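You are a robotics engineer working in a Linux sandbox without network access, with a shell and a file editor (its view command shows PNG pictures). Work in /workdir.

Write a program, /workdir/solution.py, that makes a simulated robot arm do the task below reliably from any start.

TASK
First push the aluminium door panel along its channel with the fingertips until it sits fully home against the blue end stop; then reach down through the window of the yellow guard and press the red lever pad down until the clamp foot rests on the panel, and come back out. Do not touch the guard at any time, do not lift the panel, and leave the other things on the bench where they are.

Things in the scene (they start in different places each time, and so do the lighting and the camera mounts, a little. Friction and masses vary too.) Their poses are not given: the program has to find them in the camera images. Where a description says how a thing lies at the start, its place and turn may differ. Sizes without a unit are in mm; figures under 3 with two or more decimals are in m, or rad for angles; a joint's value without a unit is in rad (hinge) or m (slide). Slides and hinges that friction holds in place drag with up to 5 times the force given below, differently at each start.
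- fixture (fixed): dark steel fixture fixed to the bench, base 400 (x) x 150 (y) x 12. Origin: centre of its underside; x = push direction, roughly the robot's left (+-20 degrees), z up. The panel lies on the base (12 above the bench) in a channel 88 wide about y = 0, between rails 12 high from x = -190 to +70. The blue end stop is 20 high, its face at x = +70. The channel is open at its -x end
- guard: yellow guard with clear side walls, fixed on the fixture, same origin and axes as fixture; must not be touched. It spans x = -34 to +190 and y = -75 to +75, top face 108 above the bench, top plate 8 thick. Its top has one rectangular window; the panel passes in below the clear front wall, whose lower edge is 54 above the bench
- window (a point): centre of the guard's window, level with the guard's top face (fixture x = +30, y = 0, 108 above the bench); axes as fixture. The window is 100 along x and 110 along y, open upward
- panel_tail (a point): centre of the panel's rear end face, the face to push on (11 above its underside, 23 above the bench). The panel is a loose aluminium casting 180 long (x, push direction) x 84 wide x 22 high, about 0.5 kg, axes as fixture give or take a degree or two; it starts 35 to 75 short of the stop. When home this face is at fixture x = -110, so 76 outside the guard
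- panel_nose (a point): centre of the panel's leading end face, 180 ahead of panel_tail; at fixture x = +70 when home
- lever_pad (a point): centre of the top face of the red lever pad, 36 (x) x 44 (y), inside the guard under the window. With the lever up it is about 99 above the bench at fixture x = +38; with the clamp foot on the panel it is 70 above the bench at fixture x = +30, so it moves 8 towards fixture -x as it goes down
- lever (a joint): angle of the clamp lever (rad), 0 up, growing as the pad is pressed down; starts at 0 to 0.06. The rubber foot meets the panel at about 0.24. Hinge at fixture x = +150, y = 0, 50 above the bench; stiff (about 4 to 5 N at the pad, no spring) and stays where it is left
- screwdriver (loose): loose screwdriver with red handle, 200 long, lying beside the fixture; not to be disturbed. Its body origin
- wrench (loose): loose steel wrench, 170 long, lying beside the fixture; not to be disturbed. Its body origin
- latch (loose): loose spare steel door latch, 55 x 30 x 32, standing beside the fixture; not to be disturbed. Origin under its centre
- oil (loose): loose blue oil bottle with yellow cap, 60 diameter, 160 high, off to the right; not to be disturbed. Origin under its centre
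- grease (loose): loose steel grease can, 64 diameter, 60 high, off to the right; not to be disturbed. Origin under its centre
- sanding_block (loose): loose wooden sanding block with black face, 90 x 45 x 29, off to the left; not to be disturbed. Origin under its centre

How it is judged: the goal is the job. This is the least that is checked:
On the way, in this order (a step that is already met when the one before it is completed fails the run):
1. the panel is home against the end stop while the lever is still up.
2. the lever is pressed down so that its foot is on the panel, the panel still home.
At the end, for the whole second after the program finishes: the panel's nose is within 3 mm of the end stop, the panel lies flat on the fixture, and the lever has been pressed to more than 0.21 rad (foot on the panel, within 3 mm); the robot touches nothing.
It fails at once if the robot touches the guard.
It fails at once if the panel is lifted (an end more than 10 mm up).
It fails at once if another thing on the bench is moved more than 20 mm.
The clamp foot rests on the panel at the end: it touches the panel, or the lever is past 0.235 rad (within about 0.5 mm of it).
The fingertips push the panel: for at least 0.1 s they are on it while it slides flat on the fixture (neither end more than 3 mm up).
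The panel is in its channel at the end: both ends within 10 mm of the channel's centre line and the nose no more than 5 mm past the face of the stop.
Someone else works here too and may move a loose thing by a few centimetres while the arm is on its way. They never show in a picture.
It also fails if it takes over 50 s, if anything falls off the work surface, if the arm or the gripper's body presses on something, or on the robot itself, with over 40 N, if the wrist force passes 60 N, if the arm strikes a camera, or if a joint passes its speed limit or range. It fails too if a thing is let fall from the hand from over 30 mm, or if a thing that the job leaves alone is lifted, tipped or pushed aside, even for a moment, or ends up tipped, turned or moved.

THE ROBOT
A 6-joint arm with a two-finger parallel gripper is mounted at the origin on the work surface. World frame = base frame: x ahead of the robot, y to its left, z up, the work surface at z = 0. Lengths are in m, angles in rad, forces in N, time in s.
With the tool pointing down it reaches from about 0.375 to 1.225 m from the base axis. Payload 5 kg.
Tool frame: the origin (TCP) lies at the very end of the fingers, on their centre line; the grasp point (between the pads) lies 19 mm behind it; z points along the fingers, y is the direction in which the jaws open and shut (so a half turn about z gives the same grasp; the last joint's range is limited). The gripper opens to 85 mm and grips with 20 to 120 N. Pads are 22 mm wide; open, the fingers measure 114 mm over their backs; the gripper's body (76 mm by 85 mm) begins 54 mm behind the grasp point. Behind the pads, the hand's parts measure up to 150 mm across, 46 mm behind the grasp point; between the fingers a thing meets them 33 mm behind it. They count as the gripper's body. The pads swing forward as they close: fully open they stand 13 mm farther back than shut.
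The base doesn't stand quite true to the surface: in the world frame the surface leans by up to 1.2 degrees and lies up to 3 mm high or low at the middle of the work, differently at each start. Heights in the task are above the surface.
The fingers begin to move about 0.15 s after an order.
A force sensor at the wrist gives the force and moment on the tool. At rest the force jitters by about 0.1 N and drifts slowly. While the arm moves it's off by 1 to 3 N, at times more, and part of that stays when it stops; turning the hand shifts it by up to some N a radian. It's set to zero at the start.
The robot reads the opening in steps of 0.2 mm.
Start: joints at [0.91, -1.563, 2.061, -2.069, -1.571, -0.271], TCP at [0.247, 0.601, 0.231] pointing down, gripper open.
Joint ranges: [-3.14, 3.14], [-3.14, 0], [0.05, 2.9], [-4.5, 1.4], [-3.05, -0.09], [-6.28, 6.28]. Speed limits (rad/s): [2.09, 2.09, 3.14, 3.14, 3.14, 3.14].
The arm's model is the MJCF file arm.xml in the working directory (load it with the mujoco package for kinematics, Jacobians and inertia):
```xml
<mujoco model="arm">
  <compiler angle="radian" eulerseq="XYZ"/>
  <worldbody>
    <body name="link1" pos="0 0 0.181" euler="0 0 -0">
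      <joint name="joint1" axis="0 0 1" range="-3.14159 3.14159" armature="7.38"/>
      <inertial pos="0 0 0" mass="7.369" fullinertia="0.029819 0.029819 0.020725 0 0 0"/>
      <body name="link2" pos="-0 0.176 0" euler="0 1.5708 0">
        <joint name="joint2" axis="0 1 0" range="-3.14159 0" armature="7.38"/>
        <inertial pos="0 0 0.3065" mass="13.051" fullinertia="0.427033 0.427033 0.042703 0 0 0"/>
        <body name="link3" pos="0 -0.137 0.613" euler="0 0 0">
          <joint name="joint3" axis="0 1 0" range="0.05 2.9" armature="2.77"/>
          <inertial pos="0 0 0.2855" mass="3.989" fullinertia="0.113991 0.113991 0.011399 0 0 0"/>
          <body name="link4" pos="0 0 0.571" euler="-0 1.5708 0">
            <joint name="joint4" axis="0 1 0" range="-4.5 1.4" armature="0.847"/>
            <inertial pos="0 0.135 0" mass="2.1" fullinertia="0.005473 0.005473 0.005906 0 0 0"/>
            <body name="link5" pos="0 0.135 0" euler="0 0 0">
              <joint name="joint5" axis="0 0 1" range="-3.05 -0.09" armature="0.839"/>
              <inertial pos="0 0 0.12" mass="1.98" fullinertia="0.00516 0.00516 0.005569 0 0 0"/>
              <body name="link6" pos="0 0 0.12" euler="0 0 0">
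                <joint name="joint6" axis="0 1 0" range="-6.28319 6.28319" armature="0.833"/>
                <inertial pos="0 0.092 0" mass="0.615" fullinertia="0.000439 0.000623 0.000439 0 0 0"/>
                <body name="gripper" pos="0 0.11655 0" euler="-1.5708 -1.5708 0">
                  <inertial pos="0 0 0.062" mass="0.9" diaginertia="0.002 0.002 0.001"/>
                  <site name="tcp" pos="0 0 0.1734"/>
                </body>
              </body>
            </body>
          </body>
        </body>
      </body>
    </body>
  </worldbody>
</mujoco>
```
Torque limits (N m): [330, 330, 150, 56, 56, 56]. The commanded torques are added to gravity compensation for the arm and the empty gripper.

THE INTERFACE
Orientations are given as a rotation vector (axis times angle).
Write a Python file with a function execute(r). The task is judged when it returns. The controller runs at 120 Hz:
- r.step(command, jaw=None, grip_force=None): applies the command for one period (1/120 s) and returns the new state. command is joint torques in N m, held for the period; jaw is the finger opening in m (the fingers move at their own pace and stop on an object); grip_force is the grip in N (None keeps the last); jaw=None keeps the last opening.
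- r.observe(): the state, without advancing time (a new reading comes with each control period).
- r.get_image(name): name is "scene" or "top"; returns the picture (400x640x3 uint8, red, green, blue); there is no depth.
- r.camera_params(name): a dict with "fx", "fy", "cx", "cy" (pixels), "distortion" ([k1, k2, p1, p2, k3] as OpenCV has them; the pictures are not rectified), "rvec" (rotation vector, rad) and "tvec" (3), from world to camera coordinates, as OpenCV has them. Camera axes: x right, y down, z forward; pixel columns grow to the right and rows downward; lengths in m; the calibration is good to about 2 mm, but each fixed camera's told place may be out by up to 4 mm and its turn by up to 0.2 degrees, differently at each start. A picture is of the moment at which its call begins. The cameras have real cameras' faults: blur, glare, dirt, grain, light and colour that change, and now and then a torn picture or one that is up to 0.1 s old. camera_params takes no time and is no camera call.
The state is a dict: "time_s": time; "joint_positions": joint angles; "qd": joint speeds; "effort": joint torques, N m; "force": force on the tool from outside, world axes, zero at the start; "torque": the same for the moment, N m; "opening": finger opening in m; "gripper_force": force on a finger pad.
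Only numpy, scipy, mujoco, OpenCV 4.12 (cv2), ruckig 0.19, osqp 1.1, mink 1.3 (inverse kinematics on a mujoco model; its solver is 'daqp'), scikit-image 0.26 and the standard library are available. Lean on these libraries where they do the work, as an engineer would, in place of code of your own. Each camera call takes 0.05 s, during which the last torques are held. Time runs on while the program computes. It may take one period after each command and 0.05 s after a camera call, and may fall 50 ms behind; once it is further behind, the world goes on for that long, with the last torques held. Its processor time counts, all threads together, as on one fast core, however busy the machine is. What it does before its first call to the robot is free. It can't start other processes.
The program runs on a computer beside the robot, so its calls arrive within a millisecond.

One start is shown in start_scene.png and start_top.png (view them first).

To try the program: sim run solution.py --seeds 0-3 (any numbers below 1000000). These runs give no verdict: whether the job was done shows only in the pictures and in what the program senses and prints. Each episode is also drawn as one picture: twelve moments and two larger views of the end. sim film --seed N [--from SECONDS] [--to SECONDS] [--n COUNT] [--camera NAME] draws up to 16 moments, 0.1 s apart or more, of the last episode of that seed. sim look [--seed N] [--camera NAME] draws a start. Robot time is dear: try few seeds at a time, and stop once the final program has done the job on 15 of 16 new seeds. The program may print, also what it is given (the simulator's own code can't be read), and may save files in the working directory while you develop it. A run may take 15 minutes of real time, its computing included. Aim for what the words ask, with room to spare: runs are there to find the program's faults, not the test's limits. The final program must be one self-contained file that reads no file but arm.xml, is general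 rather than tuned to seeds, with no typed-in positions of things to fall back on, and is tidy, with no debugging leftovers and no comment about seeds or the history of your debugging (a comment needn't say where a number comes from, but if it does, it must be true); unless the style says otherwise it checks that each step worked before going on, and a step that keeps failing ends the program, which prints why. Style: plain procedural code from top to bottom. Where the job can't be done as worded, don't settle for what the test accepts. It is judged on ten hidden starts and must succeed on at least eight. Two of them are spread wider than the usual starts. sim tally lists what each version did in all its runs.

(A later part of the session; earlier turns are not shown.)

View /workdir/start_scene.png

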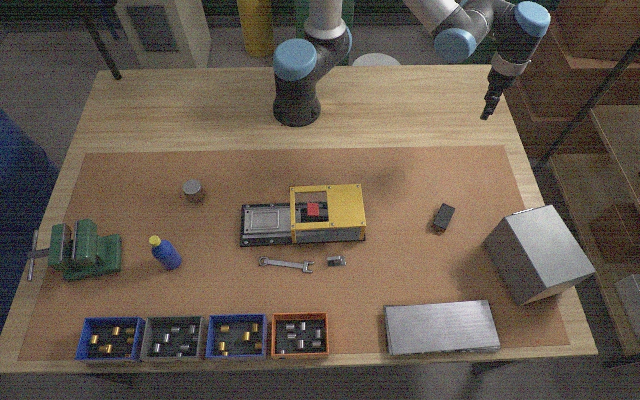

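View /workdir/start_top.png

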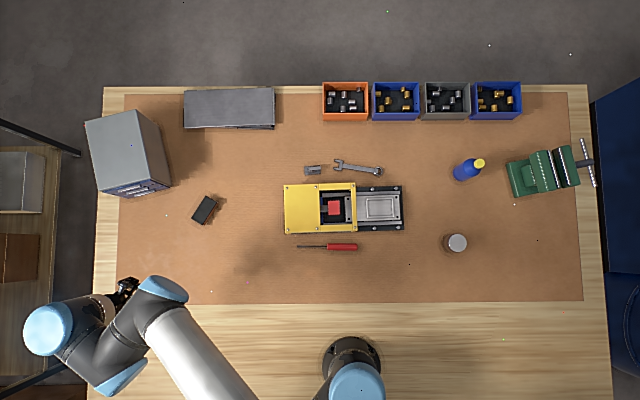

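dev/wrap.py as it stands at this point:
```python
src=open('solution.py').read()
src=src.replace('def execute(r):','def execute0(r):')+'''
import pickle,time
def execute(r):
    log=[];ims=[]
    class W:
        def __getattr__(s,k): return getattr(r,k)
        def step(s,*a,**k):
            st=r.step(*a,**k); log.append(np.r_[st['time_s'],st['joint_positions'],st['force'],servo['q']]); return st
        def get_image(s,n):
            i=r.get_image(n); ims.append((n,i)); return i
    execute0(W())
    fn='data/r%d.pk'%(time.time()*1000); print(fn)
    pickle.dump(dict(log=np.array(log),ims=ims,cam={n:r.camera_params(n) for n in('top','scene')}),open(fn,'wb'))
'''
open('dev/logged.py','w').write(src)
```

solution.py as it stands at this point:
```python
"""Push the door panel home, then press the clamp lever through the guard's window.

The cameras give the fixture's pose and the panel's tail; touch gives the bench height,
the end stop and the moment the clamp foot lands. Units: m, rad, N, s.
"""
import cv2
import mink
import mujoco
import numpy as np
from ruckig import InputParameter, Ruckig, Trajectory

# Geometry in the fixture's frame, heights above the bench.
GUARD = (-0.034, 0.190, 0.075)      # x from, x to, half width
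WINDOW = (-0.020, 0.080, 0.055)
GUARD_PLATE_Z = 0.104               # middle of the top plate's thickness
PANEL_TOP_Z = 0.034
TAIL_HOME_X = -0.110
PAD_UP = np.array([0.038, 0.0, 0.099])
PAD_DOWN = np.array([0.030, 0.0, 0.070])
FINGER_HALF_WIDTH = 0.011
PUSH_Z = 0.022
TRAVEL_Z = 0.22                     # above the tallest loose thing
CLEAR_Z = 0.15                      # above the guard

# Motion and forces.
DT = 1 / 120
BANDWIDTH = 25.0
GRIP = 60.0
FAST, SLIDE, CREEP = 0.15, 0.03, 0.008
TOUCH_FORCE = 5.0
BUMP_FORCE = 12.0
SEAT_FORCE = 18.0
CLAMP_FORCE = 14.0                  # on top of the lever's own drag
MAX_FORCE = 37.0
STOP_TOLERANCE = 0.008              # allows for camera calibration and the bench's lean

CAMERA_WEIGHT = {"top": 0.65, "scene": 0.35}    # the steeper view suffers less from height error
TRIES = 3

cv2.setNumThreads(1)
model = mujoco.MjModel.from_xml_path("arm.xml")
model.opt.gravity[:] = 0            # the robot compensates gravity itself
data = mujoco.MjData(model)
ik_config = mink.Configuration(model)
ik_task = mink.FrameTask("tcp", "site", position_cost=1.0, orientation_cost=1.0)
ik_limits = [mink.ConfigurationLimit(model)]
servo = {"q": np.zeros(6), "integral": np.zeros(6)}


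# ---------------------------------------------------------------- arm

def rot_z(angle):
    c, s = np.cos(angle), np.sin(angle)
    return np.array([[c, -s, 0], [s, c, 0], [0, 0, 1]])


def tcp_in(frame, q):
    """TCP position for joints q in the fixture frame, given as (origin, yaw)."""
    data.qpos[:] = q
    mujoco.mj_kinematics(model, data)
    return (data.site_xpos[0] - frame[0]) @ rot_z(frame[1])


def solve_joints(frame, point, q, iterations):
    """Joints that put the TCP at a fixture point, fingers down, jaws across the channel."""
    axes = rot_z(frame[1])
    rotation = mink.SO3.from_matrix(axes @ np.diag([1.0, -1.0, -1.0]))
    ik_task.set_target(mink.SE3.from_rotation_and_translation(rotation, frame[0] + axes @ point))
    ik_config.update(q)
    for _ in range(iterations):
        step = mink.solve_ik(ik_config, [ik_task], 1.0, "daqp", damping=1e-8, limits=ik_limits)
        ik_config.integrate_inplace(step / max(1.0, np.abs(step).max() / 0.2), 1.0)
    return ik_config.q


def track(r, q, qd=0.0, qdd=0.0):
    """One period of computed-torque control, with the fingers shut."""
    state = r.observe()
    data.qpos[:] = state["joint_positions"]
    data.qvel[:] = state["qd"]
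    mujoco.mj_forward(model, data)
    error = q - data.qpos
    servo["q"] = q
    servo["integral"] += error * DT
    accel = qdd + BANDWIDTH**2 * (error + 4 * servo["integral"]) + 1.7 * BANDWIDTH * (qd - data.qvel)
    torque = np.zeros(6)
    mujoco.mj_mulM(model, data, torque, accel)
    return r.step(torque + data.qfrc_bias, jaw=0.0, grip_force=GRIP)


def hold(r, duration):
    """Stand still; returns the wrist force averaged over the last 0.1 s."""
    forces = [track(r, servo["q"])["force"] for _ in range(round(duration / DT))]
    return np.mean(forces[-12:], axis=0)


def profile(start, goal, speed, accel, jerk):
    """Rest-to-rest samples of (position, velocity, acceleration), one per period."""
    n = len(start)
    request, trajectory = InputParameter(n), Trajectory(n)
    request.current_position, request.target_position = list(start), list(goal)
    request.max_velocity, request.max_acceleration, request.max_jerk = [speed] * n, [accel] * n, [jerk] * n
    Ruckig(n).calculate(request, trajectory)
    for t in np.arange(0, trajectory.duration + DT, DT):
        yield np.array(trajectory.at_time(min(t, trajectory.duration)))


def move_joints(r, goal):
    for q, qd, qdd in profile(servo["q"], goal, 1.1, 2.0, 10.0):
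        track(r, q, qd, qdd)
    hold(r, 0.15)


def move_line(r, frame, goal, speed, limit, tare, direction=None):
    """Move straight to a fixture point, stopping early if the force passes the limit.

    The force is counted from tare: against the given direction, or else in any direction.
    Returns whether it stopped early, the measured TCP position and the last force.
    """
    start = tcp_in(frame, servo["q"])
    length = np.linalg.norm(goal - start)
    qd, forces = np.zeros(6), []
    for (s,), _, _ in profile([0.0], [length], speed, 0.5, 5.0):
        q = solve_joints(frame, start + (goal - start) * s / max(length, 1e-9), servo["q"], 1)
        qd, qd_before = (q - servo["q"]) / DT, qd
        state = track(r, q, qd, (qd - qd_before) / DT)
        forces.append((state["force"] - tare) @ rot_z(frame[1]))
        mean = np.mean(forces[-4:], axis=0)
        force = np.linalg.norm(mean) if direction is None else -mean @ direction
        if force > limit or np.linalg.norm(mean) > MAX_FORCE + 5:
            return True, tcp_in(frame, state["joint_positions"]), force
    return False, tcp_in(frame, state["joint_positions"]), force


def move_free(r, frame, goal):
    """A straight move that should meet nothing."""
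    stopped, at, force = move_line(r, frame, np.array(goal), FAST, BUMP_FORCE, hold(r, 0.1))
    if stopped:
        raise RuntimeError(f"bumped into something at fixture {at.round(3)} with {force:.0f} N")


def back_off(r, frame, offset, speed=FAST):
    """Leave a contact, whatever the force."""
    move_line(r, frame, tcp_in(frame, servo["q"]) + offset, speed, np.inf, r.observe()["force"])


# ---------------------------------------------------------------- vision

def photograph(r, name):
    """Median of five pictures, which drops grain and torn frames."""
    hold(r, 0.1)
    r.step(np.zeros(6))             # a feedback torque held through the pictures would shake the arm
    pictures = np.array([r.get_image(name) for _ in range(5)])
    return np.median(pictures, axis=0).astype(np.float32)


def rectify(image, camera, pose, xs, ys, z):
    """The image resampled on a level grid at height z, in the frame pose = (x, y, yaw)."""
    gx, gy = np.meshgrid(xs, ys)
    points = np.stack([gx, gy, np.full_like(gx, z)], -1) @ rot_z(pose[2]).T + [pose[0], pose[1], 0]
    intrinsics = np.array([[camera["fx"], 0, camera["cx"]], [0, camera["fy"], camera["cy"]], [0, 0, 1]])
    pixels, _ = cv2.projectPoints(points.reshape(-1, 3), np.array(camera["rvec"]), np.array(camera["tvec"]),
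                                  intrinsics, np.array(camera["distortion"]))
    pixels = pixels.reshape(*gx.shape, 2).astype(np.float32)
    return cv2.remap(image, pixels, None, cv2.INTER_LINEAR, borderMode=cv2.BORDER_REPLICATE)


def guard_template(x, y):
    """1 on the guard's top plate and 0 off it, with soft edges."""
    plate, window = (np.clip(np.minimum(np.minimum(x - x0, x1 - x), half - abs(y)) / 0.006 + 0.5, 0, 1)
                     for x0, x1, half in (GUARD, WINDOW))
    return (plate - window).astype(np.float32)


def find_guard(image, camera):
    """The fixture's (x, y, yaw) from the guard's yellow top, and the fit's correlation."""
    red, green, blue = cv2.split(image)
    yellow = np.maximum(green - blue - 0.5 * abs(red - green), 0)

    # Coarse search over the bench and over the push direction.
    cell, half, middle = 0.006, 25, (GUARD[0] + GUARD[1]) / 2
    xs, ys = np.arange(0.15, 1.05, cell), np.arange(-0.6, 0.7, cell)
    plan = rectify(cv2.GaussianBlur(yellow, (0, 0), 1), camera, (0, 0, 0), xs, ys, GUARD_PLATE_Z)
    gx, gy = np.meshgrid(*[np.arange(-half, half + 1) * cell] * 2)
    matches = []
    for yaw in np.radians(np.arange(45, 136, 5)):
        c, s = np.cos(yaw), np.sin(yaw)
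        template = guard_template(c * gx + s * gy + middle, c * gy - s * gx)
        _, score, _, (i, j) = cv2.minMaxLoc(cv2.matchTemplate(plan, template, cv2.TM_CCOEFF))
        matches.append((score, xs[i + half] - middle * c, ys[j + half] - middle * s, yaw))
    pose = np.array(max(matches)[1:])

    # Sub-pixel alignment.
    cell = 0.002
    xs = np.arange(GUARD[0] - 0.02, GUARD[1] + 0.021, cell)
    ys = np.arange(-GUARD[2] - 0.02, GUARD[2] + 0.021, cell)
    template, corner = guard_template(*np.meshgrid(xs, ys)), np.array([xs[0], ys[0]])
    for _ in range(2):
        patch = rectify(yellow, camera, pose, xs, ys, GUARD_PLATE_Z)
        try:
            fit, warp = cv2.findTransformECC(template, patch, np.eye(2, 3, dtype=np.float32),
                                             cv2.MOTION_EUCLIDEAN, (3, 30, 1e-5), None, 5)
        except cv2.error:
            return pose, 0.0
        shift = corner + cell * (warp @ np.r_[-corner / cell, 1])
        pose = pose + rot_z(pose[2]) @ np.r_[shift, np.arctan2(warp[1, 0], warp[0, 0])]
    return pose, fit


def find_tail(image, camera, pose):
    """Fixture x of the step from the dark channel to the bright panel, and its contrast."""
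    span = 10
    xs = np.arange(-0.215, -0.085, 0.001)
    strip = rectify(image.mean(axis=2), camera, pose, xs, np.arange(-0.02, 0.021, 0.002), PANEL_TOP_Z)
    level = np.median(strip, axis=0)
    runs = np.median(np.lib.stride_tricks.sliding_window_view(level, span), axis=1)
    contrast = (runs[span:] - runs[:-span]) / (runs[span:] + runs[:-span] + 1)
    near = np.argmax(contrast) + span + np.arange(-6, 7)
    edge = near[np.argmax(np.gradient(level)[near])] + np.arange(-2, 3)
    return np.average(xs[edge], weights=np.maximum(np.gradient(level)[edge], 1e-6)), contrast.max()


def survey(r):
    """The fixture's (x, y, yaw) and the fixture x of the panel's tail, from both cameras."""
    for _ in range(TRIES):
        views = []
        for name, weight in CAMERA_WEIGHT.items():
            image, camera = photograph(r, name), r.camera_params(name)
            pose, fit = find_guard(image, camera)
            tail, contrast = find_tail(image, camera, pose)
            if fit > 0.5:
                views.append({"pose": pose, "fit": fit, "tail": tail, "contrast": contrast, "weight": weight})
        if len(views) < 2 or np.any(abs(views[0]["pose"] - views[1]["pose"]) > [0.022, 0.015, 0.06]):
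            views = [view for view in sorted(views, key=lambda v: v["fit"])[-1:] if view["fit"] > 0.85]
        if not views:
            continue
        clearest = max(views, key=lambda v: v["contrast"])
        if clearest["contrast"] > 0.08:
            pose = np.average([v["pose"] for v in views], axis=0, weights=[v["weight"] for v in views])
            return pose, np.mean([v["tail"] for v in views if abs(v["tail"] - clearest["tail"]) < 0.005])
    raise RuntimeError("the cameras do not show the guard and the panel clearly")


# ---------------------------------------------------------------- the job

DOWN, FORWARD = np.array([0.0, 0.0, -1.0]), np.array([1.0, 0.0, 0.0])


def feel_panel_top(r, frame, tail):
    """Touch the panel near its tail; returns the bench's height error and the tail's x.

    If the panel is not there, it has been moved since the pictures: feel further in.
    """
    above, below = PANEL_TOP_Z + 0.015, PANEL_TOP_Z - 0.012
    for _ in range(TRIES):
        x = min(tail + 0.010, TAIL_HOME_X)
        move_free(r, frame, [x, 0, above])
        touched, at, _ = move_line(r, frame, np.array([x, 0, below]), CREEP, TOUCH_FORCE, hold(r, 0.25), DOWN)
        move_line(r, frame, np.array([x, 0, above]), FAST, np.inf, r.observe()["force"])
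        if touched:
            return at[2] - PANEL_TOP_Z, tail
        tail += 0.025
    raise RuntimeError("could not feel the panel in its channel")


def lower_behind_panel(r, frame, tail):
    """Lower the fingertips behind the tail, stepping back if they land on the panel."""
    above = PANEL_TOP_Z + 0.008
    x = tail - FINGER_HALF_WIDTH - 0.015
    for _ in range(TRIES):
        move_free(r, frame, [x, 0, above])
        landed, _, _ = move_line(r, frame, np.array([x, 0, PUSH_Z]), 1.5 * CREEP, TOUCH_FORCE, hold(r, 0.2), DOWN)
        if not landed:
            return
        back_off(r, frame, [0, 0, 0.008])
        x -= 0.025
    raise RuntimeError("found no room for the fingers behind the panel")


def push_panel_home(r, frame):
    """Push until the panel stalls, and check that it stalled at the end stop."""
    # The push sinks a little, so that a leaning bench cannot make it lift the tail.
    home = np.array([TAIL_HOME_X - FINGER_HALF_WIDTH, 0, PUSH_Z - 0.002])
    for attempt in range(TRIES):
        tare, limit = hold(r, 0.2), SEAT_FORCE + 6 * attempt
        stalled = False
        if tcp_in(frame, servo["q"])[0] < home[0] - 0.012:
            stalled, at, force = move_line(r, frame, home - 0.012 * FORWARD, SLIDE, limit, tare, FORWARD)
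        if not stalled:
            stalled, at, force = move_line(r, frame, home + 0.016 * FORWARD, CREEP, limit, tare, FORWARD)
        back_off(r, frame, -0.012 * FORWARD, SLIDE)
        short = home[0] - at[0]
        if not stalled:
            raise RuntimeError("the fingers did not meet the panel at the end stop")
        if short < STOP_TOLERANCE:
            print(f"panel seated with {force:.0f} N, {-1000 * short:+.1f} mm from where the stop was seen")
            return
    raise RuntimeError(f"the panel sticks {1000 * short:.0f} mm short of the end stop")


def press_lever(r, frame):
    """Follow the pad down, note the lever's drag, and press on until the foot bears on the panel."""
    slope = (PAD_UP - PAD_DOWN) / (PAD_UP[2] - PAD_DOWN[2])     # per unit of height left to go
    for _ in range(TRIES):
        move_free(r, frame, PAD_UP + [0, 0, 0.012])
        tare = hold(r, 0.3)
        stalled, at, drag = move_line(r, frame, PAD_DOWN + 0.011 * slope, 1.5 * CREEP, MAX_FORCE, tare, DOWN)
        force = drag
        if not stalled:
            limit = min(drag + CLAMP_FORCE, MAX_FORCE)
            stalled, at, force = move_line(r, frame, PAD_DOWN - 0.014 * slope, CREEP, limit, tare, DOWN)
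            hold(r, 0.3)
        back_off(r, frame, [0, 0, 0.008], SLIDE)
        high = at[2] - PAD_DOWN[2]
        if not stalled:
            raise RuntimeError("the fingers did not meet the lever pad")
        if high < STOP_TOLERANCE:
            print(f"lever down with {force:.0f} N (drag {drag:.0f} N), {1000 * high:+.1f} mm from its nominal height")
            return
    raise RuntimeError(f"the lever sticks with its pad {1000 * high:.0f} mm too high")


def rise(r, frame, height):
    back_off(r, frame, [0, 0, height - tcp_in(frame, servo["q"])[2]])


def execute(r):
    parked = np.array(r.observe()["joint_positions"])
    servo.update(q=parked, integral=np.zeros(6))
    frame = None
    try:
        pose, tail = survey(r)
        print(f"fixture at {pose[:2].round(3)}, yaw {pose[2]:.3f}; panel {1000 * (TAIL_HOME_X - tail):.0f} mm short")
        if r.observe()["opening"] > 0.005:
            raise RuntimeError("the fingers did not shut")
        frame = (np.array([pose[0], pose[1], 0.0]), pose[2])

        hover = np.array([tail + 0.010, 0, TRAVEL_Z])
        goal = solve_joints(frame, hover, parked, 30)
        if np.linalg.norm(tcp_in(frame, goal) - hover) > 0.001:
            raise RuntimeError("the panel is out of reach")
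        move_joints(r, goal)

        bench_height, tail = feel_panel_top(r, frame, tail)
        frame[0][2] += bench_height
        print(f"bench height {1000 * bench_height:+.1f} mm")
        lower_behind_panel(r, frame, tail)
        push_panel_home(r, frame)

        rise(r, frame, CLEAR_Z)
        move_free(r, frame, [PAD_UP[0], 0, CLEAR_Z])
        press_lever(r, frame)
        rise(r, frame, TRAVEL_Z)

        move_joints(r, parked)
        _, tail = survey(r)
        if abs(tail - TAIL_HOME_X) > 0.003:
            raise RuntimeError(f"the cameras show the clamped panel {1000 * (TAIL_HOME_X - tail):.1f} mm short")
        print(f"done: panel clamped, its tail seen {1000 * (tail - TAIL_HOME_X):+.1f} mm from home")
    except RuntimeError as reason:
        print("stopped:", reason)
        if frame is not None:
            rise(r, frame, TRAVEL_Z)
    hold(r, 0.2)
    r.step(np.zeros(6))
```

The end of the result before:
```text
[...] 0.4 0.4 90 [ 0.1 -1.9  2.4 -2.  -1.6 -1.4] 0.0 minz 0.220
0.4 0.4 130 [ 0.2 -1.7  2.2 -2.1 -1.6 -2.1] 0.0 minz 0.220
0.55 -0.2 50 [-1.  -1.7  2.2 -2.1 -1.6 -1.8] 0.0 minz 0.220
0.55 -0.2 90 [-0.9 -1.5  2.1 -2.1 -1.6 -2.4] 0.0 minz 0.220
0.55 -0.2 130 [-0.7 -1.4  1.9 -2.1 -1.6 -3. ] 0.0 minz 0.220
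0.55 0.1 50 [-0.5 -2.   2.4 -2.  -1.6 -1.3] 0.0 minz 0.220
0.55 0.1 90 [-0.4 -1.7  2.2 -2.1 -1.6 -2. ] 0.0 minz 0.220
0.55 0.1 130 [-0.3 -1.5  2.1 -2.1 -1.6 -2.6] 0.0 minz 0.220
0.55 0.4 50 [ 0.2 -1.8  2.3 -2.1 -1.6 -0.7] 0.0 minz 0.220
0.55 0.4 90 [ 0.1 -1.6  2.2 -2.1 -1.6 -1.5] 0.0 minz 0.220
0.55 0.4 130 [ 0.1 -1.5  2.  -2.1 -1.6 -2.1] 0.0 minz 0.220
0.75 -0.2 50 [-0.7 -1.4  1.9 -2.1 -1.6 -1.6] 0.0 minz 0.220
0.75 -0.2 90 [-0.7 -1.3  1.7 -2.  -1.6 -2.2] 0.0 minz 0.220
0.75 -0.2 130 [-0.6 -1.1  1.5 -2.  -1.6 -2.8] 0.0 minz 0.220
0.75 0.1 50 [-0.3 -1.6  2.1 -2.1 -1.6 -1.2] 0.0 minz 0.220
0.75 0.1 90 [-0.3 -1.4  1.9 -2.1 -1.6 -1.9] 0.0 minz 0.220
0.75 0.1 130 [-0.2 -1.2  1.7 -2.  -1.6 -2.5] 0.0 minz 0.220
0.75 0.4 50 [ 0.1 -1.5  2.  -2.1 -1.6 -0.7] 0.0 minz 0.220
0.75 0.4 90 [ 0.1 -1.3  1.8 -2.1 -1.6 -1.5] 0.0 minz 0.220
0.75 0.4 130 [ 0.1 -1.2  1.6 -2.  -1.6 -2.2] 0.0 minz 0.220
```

```bash
cd /workdir; python - <<'E'
s=open('solution.py').read()
s=s[:s.index('def execute(r):')]+'''def execute(r):
    parked = np.array(r.observe()["joint_positions"])
    servo.update(q=parked, integral=np.zeros(6))
    try:
        pose, tail = survey(r)
        print(f"fixture at {pose[:2].round(3)}, yaw {pose[2]:.3f}; panel {1000 * (TAIL_HOME_X - tail):.0f} mm short")
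        frame = (np.array([pose[0], pose[1], 0.0]), pose[2])

        hover = np.array([tail + 0.010, 0, TRAVEL_Z])
        goal = solve_joints(frame, hover, parked, 30)
        if np.linalg.norm(tcp_in(frame, goal) - hover) > 0.001:
            raise RuntimeError("the panel is out of reach")
        move_joints(r, goal)
        if r.observe()["opening"] > 0.005:
            raise RuntimeError("the fingers did not shut")

        try:
            bench_height, tail = feel_panel_top(r, frame, tail)
            frame[0][2] += bench_height
            print(f"bench height {1000 * bench_height:+.1f} mm")
            lower_behind_panel(r, frame, tail)
            push_panel_home(r, frame)

            rise(r, frame, CLEAR_Z)
            move_free(r, frame, [PAD_UP[0], 0, CLEAR_Z])
            press_lever(r, frame)
        finally:
            rise(r, frame, TRAVEL_Z)

        move_joints(r, parked)
        _, tail = survey(r)
        if abs(tail - TAIL_HOME_X) > 0.003:
            raise RuntimeError(f"the cameras show the clamped panel {1000 * (TAIL_HOME_X - tail):.1f} mm short")
        print(f"done: panel clamped, its tail seen {1000 * (tail - TAIL_HOME_X):+.1f} mm from home")
    except RuntimeError as reason:
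        print("stopped:", reason)
    hold(r, 0.2)
    r.step(np.zeros(6))
'''
open('solution.py','w').write(s)
E
python dev/wrap.py; sim run dev/logged.py --seeds 0-1
```

```text
seed 0: ran (28.51 s)
  peaks (forces smoothed over 0.04 s; joint_speed as a share of its limit): {'wrist_N': 25.08, 'joint_speed': 0.5}
  printed:
    fixture at [0.581 0.001], yaw 1.225; panel 42 mm short
    bench height +0.2 mm
    panel seated with 18 N, -0.3 mm from where the stop was seen
    lever down with 23 N (drag 9 N), +1.6 mm from its nominal height
    done: panel clamped, its tail seen +0.4 mm from home
    data/r1799214290316.pk
seed 1: ran (29.96 s)
  peaks (forces smoothed over 0.04 s; joint_speed as a share of its limit): {'wrist_N': 23.35, 'joint_speed': 0.35}
  printed:
    fixture at [0.542 0.053], yaw 1.884; panel 61 mm short
    bench height -1.3 mm
    panel seated with 18 N, -4.9 mm from where the stop was seen
    lever down with 25 N (drag 10 N), +0.6 mm from its nominal height
    done: panel clamped, its tail seen +0.7 mm from home
    data/r1799214291685.pk
seed 0 drawn, picture: /workdir/pics/film_15_0.png
seed 1 drawn, picture: /workdir/pics/film_15_1.png
2 run
```

View /workdir/pics/film_15_1.png

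```bash
cd /workdir; cat > dev/pl.py <<'E'
import sys,glob,pickle,numpy as np; sys.path.insert(0,'.')
import solution as S
np.set_printoptions(precision=1,suppress=True,linewidth=200)
D=pickle.load(open(sys.argv[1],'rb'));L=D['log']
p=np.average([S.find_guard(np.median([i for m,i in D['ims'][:10] if m==n],0).astype('f4'),D['cam'][n])[0] for n in('top','scene')],0,[.65,.35])
fr=(np.r_[p[:2],0],p[2])
for x in L[::18]: print('%.2f'%x[0],S.tcp_in(fr,x[1:7])*1e3,(S.tcp_in(fr,x[1:7])-S.tcp_in(fr,x[10:16]))*1e3,x[7:10]@S.rot_z(p[2]))
print(np.sort(np.diff(L[:,0]))[-8:]*1e3)
E
python dev/pl.py data/r1799214291685.pk | sed -n '20,175p;$p'; sim film --seed 1 --from 20 --to 24.5 --n 6 --camera scene
```

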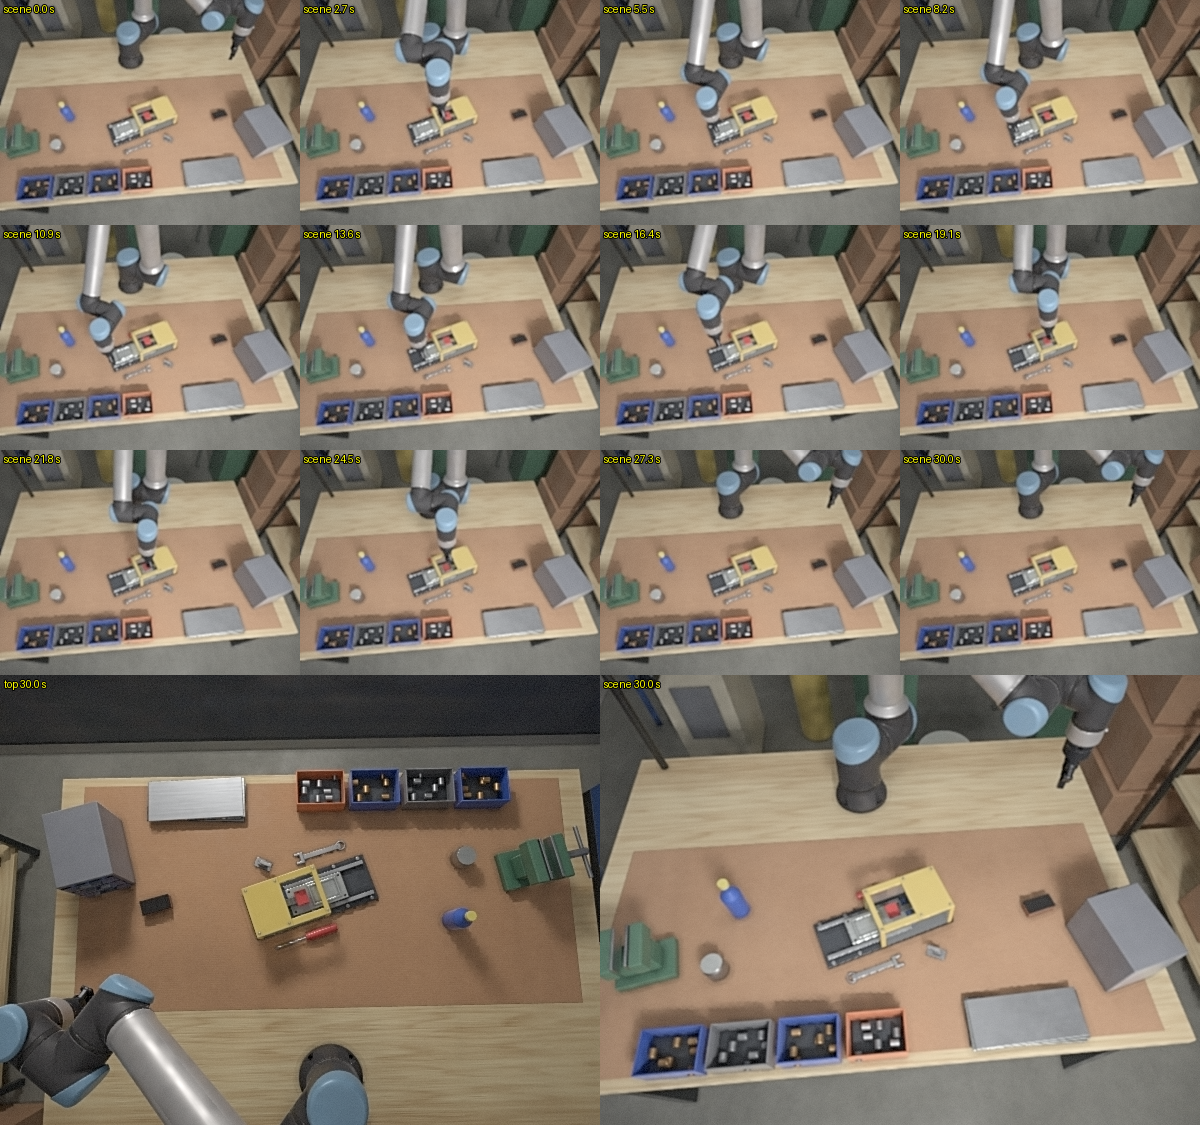

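```text
3.36 [-161.4    0.   220. ] [-0.  0.  0.] [ 1.6 -1.4 -0.2]
3.51 [-161.4    0.   220. ] [-0.1  0.   0. ] [ 1.6 -1.4 -0.1]
3.66 [-161.4    0.   220. ] [-0.  0. -0.] [ 1.3 -1.5 -0.1]
3.81 [-161.3    0.   214.9] [-0.   0.  -0.5] [ 1.4 -1.5  0.6]
3.96 [-161.3    0.   198.6] [ 0.   0.  -1.1] [ 1.6 -1.1 -0.3]
4.11 [-161.3    0.   176.2] [ 0.   0.  -1.3] [ 1.3 -2.2 -0.1]
4.26 [-161.3    0.   153.7] [ 0.   0.  -1.3] [ 0.7 -1.5  0.3]
4.41 [-161.3    0.   131.2] [-0.   0.  -1.3] [ 1.4 -1.4  1. ]
4.56 [-161.4    0.   108.8] [-0.   0.  -1.2] [ 1.3 -2.   0.6]
4.71 [-161.3   -0.    86.2] [ 0.  -0.  -1.3] [ 0.3 -1.9 -0.3]
4.86 [-161.3    0.    64.5] [ 0.   0.  -1.2] [ 1.3 -1.9 -0.6]
5.01 [-161.3   -0.    51.5] [-0.  -0.  -0.5] [ 1.3 -1.4 -0.5]
5.16 [-161.4   -0.1   49.1] [-0.  -0.1  0.1] [ 1.2 -1.8  0.2]
5.31 [-161.3   -0.    49.1] [-0.  -0.   0.1] [ 1.7 -1.7  0.4]
5.46 [-161.3    0.    49. ] [-0.  0.  0.] [ 1.5 -1.6  0.3]
5.61 [-161.4    0.    47.8] [-0.   0.  -0.1] [ 1.5 -1.5  0.2]
5.76 [-161.3   -0.    46.6] [ 0. -0. -0.] [ 1.5 -1.4  0.1]
5.91 [-161.3    0.    45.4] [ 0.   0.  -0.1] [ 1.6 -1.5  0. ]
6.06 [-161.3    0.    44.2] [ 0.   0.  -0.1] [ 1.  -1.4  0. ]
6.21 [-161.3    0.    43. ] [ 0.   0.  -0.1] [ 1.5 -1.4  0.2]
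6.36 [-161.3   -0.    41.8] [ 0.  -0.  -0.1] [ 1.7 -1.4 -0.1]
6.51 [-161.4   -0.    40.6] [-0. -0. -0.] [ 1.3 -1.7  0.1]
6.66 [-161.3    0.    39.4] [-0.   0.  -0.1] [ 1.3 -1.5  0. ]
6.81 [-161.4    0.    38.2] [-0.   0.  -0.1] [ 1.5 -1.9  0.1]
6.96 [-161.3   -0.    37. ] [-0.  -0.  -0.1] [ 1.6 -1.7  0.2]
7.11 [-161.3    0.    35.8] [ 0.   0.  -0.1] [ 1.6 -1.8  0.2]
7.26 [-161.3   -0.    34.6] [-0. -0. -0.] [ 1.2 -1.5 -0. ]
7.41 [-161.3   -0.    33.4] [-0.  -0.  -0.1] [ 0.9 -1.5  0.5]
7.56 [-161.4   -0.2   32.9] [-0.1 -0.2  0.1] [ 1.2 -1.4 -0.1]
7.71 [-161.3    0.    38.8] [0.  0.  0.5] [ 1.2 -1.9 -0.1]
7.86 [-161.3   -0.    47.9] [ 0.  -0.   0.5] [ 1.2 -1.6  0.6]
8.01 [-161.4    0.    48.9] [-0.   0.  -0.1] [ 1.1 -1.4 -0.3]
8.16 [-161.6    0.    48.9] [-0.  0. -0.] [ 1.9 -2.  -0. ]
8.31 [-168.9    0.    47.2] [-0.6  0.  -0.2] [ 2.4 -1.3  0.6]
8.46 [-184.7   -0.    43.6] [-1.  -0.  -0.2] [ 1.1 -1.5 -0.2]
8.61 [-195.8   -0.    41.1] [-0.5 -0.  -0.1] [ 1.3 -1.7 -0.3]
8.76 [-197.3    0.    40.8] [0.1 0.  0. ] [ 1.8 -1.6  0.2]
8.91 [-197.3    0.    40.8] [0. 0. 0.] [ 1.5 -1.4 -0.2]
9.06 [-197.4   -0.    40.1] [-0. -0. -0.] [ 1.2 -1.6  0. ]
9.21 [-197.3    0.    38.2] [ 0.   0.  -0.2] [ 1.3 -1.5  0.4]
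9.36 [-197.3    0.    36.4] [-0.   0.  -0.1] [ 1.2 -1.5  0.1]
9.51 [-197.3   -0.    34.6] [ 0.  -0.  -0.1] [ 1.  -1.6  0.2]
9.66 [-197.3    0.    32.8] [ 0.   0.  -0.1] [ 1.3 -1.3  0.4]
9.81 [-197.4   -0.    31. ] [-0.  -0.  -0.1] [ 1.1 -1.5  0.5]
9.96 [-197.3    0.    29.2] [ 0.   0.  -0.1] [ 1.2 -1.3 -0. ]
10.11 [-197.3    0.    27.4] [ 0.   0.  -0.1] [ 1.5 -1.3  0.5]
10.26 [-197.4   -0.    25.6] [-0.  -0.  -0.1] [ 1.2 -1.9  0.2]
10.41 [-197.4   -0.    23.9] [-0.  -0.  -0.1] [ 1.2 -1.7  0.3]
10.56 [-197.3    0.    22. ] [-0.   0.  -0.1] [ 1.2 -1.8 -0. ]
10.71 [-197.3    0.    20.7] [ 0.   0.  -0.1] [ 1.5 -1.8 -0.1]
10.86 [-197.4   -0.    20.8] [-0. -0.  0.] [ 1.3 -1.7  0.1]
11.01 [-196.9   -0.    20.7] [ 0. -0.  0.] [ 0.5 -1.6 -0.1]
11.16 [-192.6   -0.    20.6] [ 0.3 -0.  -0. ] [ 1.  -1.7 -0.3]
11.31 [-188.2   -0.    20.5] [ 0.2 -0.   0. ] [ 0.4 -1.7  0.4]
11.46 [-184.    -0.1   20.5] [-0.1 -0.1  0.2] [-0.4 -1.6  1.6]
11.61 [-179.4   -0.1   20.4] [-0.  -0.1  0.2] [-0.3 -1.2  1.6]
11.76 [-174.8   -0.1   20.1] [ 0.1 -0.1  0.1] [-0.4 -1.9  1.6]
11.91 [-170.2   -0.    19.9] [ 0.2 -0.   0. ] [-0.2 -1.8  1.9]
12.06 [-165.7   -0.    19.8] [ 0.2 -0.   0. ] [-0.3 -1.7  1.9]
12.21 [-161.2   -0.    19.6] [ 0.2 -0.   0. ] [-0.3 -1.6  2. ]
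12.36 [-156.7   -0.    19.5] [ 0.2 -0.  -0. ] [-0.4 -1.8  1.7]
12.51 [-152.2   -0.    19.4] [ 0.2 -0.   0. ] [-0.1 -1.5  2.5]
12.66 [-147.6    0.    19.2] [ 0.3  0.  -0. ] [-0.1 -1.5  2.1]
12.81 [-143.2    0.    19.1] [ 0.3  0.  -0. ] [-0.2 -1.6  1.7]
12.96 [-138.7   -0.    18.9] [ 0.3 -0.   0. ] [-0.4 -1.9  2.1]
13.11 [-134.2    0.    18.7] [ 0.3  0.  -0. ] [ 0.2 -1.6  1.9]
13.26 [-132.9    0.1   18.7] [ 0.1  0.1 -0.1] [-0.  -1.7  1. ]
13.41 [-131.9    0.1   18.7] [ 0.1  0.1 -0.1] [-0.5 -1.4  0.3]
13.56 [-130.7    0.    18.7] [ 0.1  0.  -0.1] [ 0.  -1.7  0.3]
13.71 [-129.5    0.    18.7] [ 0.1  0.  -0.1] [ 0.1 -1.5 -0. ]
13.86 [-128.4    0.    18.7] [ 0.1  0.  -0. ] [ 0.2 -1.8 -0.1]
14.01 [-127.2    0.    18.7] [ 0.1  0.  -0. ] [ 0.1 -1.8 -0.6]
14.16 [-126.1    0.    18.8] [-0.  0.  0.] [-4.4 -0.8 -2.1]
14.31 [-126.     0.2   19. ] [-1.2  0.2  0.3] [-9.6  0.  -2.5]
14.46 [-126.     0.1   19.4] [-2.1  0.1  0.6] [-15.7   1.1  -2.8]
14.61 [-126.1    0.    18.5] [ 0.4  0.  -0.2] [ 1.4 -1.7  0.1]
14.76 [-129.4   -0.2   18.3] [ 1.6 -0.2 -0.5] [ 1.6 -1.9 -0.1]
14.91 [-134.7   -0.1   18.5] [ 0.6 -0.1 -0.2] [ 0.9 -1.5  0.3]
15.06 [-135.5    0.    18.7] [ 0.4  0.  -0.1] [ 1.5 -1.7 -0.6]
15.21 [-135.7   -0.    25.1] [ 0.1 -0.   0.5] [ 1.1 -1.3 -1.3]
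15.36 [-135.8   -0.    42.6] [ 0.  -0.1  1.2] [ 0.8 -1.9 -0.2]
15.51 [-135.8   -0.    65.1] [ 0.  -0.   1.3] [ 1.8 -2.  -0.1]
15.66 [-135.9   -0.    87.5] [-0.  -0.   1.3] [ 1.7 -1.4 -0.3]
15.81 [-135.8    0.   110. ] [0.  0.  1.2] [ 1.5 -2.  -0.6]
15.96 [-135.9   -0.   132. ] [-0.  -0.   1.2] [ 1.2 -1.4  1. ]
16.11 [-135.9    0.   145.7] [-0.   0.   0.5] [ 0.8 -1.1  0.5]
16.26 [-135.8   -0.   148.7] [ 0. -0. -0.] [ 1.2 -1.7  0.2]
16.41 [-135.9    0.   148.7] [-0.   0.  -0.1] [ 1.2 -1.4  0.2]
16.56 [-131.9    0.   148.7] [ 0.4  0.  -0. ] [ 0.5 -1.5 -0.7]
16.71 [-116.8    0.1  148.7] [ 1.1  0.1 -0.1] [ 0.6 -1.5 -0.3]
16.86 [-94.5   0.  148.7] [ 1.3  0.  -0. ] [ 1.2 -2.  -0.6]
17.01 [-72.1   0.  148.7] [1.3 0.  0. ] [ 0.9 -1.8  0.3]
17.16 [-49.6   0.  148.7] [ 1.3  0.  -0. ] [ 1.6 -2.2  0.2]
17.31 [-27.1   0.  148.8] [ 1.2 -0.   0. ] [ 1.  -2.  -0.9]
17.46 [ -4.6   0.  148.7] [ 1.3  0.  -0. ] [ 1.1 -1.8  0.4]
17.61 [ 17.7   0.  148.8] [1.2 0.  0. ] [ 2.1 -0.8  0.1]
17.76 [ 33.4  -0.  148.8] [ 0.7 -0.   0. ] [ 2.1 -1.7  0.1]
17.91 [ 38.   -0.  148.8] [ 0. -0.  0.] [ 1.4 -1.8  0.2]
18.06 [ 38.   -0.  148.8] [-0. -0.  0.] [ 1.2 -1.9  0.2]
18.21 [ 38.    0.  146.2] [-0.   0.  -0.3] [ 1.3 -1.5  0.7]
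18.36 [ 38.    0.1 133.1] [ 0.   0.1 -1. ] [ 1.4 -1.7  0.4]
18.51 [ 38.    0.  116.7] [ 0.   0.  -0.9] [ 1.4 -1.3 -0.6]
18.66 [ 38.   -0.  109.9] [ 0.  -0.  -0.2] [ 1.1 -1.8 -0.4]
18.81 [ 38.   -0.  109.8] [-0.  -0.   0.1] [ 1.1 -2.  -0. ]
18.96 [ 38.   -0.  109.8] [-0. -0.  0.] [ 0.8 -2.  -0. ]
19.11 [ 38.    0.  109.6] [ 0.  0. -0.] [ 1.  -1.4  0.4]
19.26 [ 37.6   0.  107.8] [-0.1  0.  -0.1] [ 0.7 -1.6 -0.1]
19.41 [ 37.4   0.  106. ] [ 0.   0.  -0.1] [ 1.1 -1.8  0. ]
19.56 [ 37.1   0.  104.2] [-0.   0.  -0.1] [ 1.1 -1.5 -0.1]
19.71 [ 36.8  -0.  102.4] [ 0.  -0.  -0.1] [ 1.3 -1.2  0.2]
19.86 [ 36.5   0.  100.6] [-0.   0.  -0.1] [ 1.  -1.5 -0.2]
20.01 [36.2 -0.  98.9] [-0.  -0.  -0.1] [ 1.3 -1.6 -0.1]
20.16 [35.9 -0.  97.1] [-0.  -0.  -0.1] [ 1.7 -1.6  0.1]
20.31 [35.6  0.  95.3] [-0.   0.  -0.1] [ 1.3 -1.6 -0.1]
20.46 [35.3  0.  93.6] [-0.   0.  -0.1] [ 1.3 -1.8 -0.2]
20.61 [34.9 -0.1 92.1] [-0.1 -0.1  0.2] [2.  1.7 7.5]
20.76 [34.4 -0.1 90.3] [-0.4 -0.1  0.2] [0.6 2.  8.6]
20.91 [33.9 -0.1 88.5] [-0.6 -0.1  0.2] [-1.6  2.6  8.6]
21.06 [33.4 -0.1 86.8] [-0.8 -0.1  0.2] [-4.2  2.8  9.7]
21.21 [33.  -0.1 85. ] [-0.9 -0.1  0.2] [-6.8  2.9 10.2]
21.36 [32.8 -0.2 83.2] [-0.7 -0.2  0.2] [-7.3  2.1 10. ]
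21.51 [32.8 -0.3 81.4] [-0.5 -0.3  0.1] [-7.9  1.3 10. ]
21.66 [32.7 -0.3 79.9] [-0.3 -0.3  0.1] [-8.5  0.5 10. ]
21.81 [32.8 -0.3 79.2] [-0.1 -0.3  0.1] [-7.6 -0.4 10.3]
21.96 [32.5 -0.2 78. ] [-0.1 -0.2  0. ] [-7.8 -0.7  9.9]
22.11 [32.2 -0.2 76.9] [-0.  -0.2  0. ] [-7.3 -1.4  9.5]
22.26 [31.9 -0.2 75.7] [ 0.  -0.2  0. ] [-7.4 -2.2  9.7]
22.41 [31.7 -0.1 74.5] [ 0.1 -0.1 -0. ] [-7.  -2.1  9.4]
22.56 [31.4 -0.1 73.3] [ 0.1 -0.1 -0. ] [-6.6 -2.6  9.7]
22.71 [31.1 -0.  72.1] [ 0.2 -0.  -0.1] [-5.6 -2.9  8.8]
22.86 [30.9 -0.  71. ] [ 0.2 -0.  -0.1] [-4.7 -3.1  9.3]
23.01 [30.6  0.  69.7] [ 0.3  0.  -0.2] [-3.4 -3.1  9.2]
23.16 [30.5 -0.  69.4] [ 0.4 -0.   0.2] [-0.9  0.6 17.6]
23.31 [30.5 -0.1 69.3] [ 0.4 -0.1  0.2] [ 0.9  1.9 20.8]
23.46 [30.5 -0.  69.4] [ 0.4 -0.   0.1] [ 1.3 -0.1 15.9]
23.61 [31.2  1.3 71.7] [ 1.1  1.3 -1.2] [ 1.3 -1.5 -0.2]
23.76 [30.7  0.8 76.2] [ 0.6  0.8 -0.7] [ 1.3 -1.6  0.7]
23.91 [30.4  0.4 77. ] [ 0.3  0.4 -0.4] [ 1.2 -1.6 -0.7]
24.06 [30.2  0.1 84.8] [0.1 0.1 0.5] [ 1.5 -1.5 -1.2]
24.21 [ 30.1   0.  103.5] [0.  0.  1.2] [ 1.2 -1.4 -0. ]
24.36 [ 30.1   0.  126. ] [-0.   0.   1.3] [ 0.8 -1.5 -0.5]
24.51 [ 30.2   0.  148.4] [0.  0.  1.2] [ 1.  -2.4 -0.6]
24.66 [ 30.1  -0.  171. ] [-0.  -0.   1.3] [ 1.6 -1.6 -0.5]
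24.81 [ 30.1   0.  193.4] [0.  0.  1.3] [ 1.3 -2.3 -0.1]
24.96 [ 30.1  -0.  211.6] [ 0.  -0.   0.9] [ 1.3 -2.   0.4]
25.11 [ 30.1   0.  218.5] [0.  0.  0.1] [ 1.3 -2.1  0.7]
25.26 [ 30.3  -0.2 218.7] [ 0.  -0.  -0.1] [ 0.9 -1.3 -0.1]
25.41 [ 36.2  -7.1 219.9] [ 0.8 -0.5  0.1] [-0.8 -1.5  0.3]
25.56 [ 63.7 -17.9 221.3] [ 2.1 -0.6  0.1] [-0.2 -1.7 -0.4]
25.71 [107.1 -27.9 222.7] [ 2.5 -0.4  0.1] [-0.1 -2.  -0.4]
25.86 [153.4 -34.4 223.9] [ 2.5 -0.3  0.1] [ 1.2 -2.1  0.3]
26.01 [200.9 -36.9 225. ] [ 2.6 -0.   0. ] [ 0.9 -1.5  0.3]
26.16 [249.  -35.4 226. ] [2.7 0.2 0.1] [-0.  -1.5 -0.3]
26.31 [297.5 -29.9 226.9] [2.7 0.4 0. ] [ 0.2 -2.3 -0.6]
26.46 [346.1 -20.1 227.8] [2.7 0.7 0.1] [ 1.2 -1.5 -0.4]
26.61 [394.3  -6.1 228.5] [2.7 0.9 0. ] [ 0.7 -1.1 -0.8]
[  8.4   8.4   8.4   8.4 258.3 258.3 258.3 258.4]
picture: /workdir/pics/part_0_1.png
```

View /workdir/pics/part_0_1.png

```bash
cd /workdir; python - <<'E'
s=open('solution.py').read()
s=s.replace("move_free(r, frame, PAD_UP + [0, 0, 0.012])","move_free(r, frame, PAD_UP + 0.012 * slope)")
s=s.replace("STOP_TOLERANCE = 0.008              # allows for camera calibration and the bench's lean",
"STOP_TOLERANCE = 0.012              # allows for the cameras' calibration\nPAD_TOLERANCE = 0.007               # allows for the bench's lean")
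s=s.replace("if high < STOP_TOLERANCE","if high < PAD_TOLERANCE")
s=s.replace("""        if tcp_in(frame, servo["q"])[0] < home[0] - 0.012:
            stalled, at, force = move_line(r, frame, home - 0.012 * FORWARD, SLIDE, limit, tare, FORWARD)""",
"""        if tcp_in(frame, servo["q"])[0] < nearly_home[0]:
            stalled, at, force = move_line(r, frame, nearly_home, SLIDE, limit, tare, FORWARD)""")
s=s.replace("PUSH_Z - 0.002])\n","PUSH_Z - 0.002])\n    nearly_home = home - STOP_TOLERANCE * FORWARD\n")
open('solution.py','w').write(s)
E
python dev/wrap.py
for d in 0.035 -0.035; do sed "s/^        frame = (np.array(\[pose\[0\]/        tail += $d\n&/" dev/logged.py > dev/moved.py; sim run dev/moved.py --seeds $([ $d = 0.035 ] && echo 4-4 || echo 7-7); done
```

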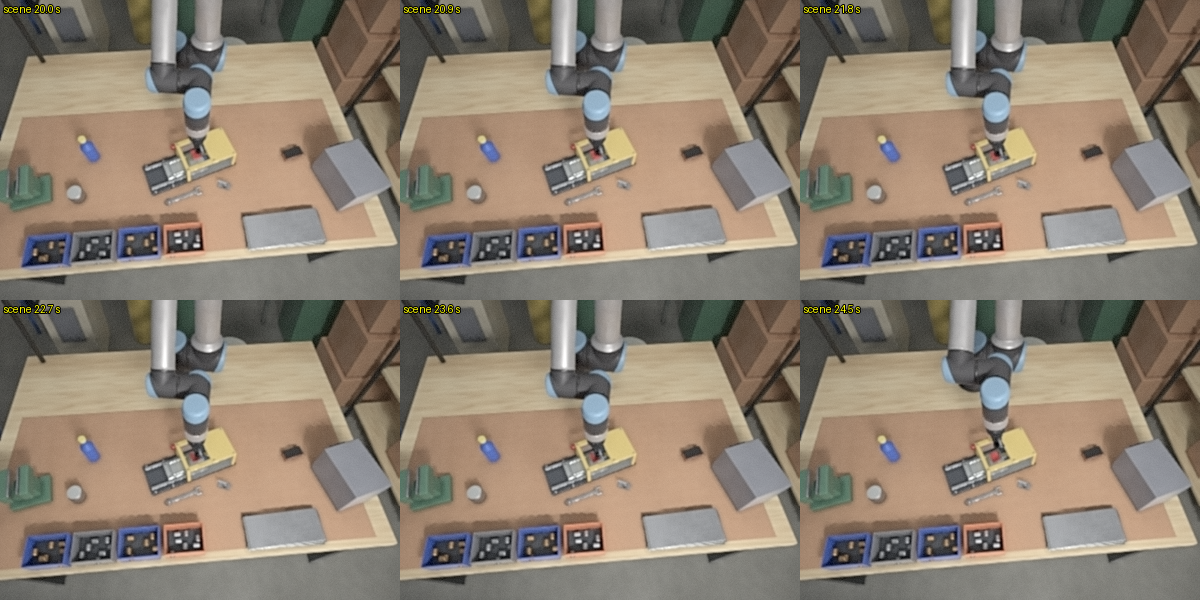

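```text
seed 4: ran (30.52 s)
  peaks (forces smoothed over 0.04 s; joint_speed as a share of its limit): {'wrist_N': 24.79, 'joint_speed': 0.47}
  printed:
    fixture at [0.587 0.015], yaw 1.274; panel 52 mm short
    bench height +3.1 mm
    panel seated with 18 N, +0.3 mm from where the stop was seen
    lever down with 22 N (drag 8 N), -1.2 mm from its nominal height
    done: panel clamped, its tail seen -1.5 mm from home
    data/r1799214369857.pk
seed 4 drawn, picture: /workdir/pics/film_16_4.png
1 run
seed 7: ran (34.01 s)
  peaks (forces smoothed over 0.04 s; joint_speed as a share of its limit): {'wrist_N': 22.54, 'joint_speed': 0.41}
  printed:
    fixture at [0.503 0.235], yaw 1.383; panel 63 mm short
    bench height +0.6 mm
    panel seated with 18 N, +0.5 mm from where the stop was seen
    lever down with 23 N (drag 8 N), +3.4 mm from its nominal height
    done: panel clamped, its tail seen -1.3 mm from home
    data/r1799214395186.pk
seed 7 drawn, picture: /workdir/pics/film_17_7.png
1 run
```

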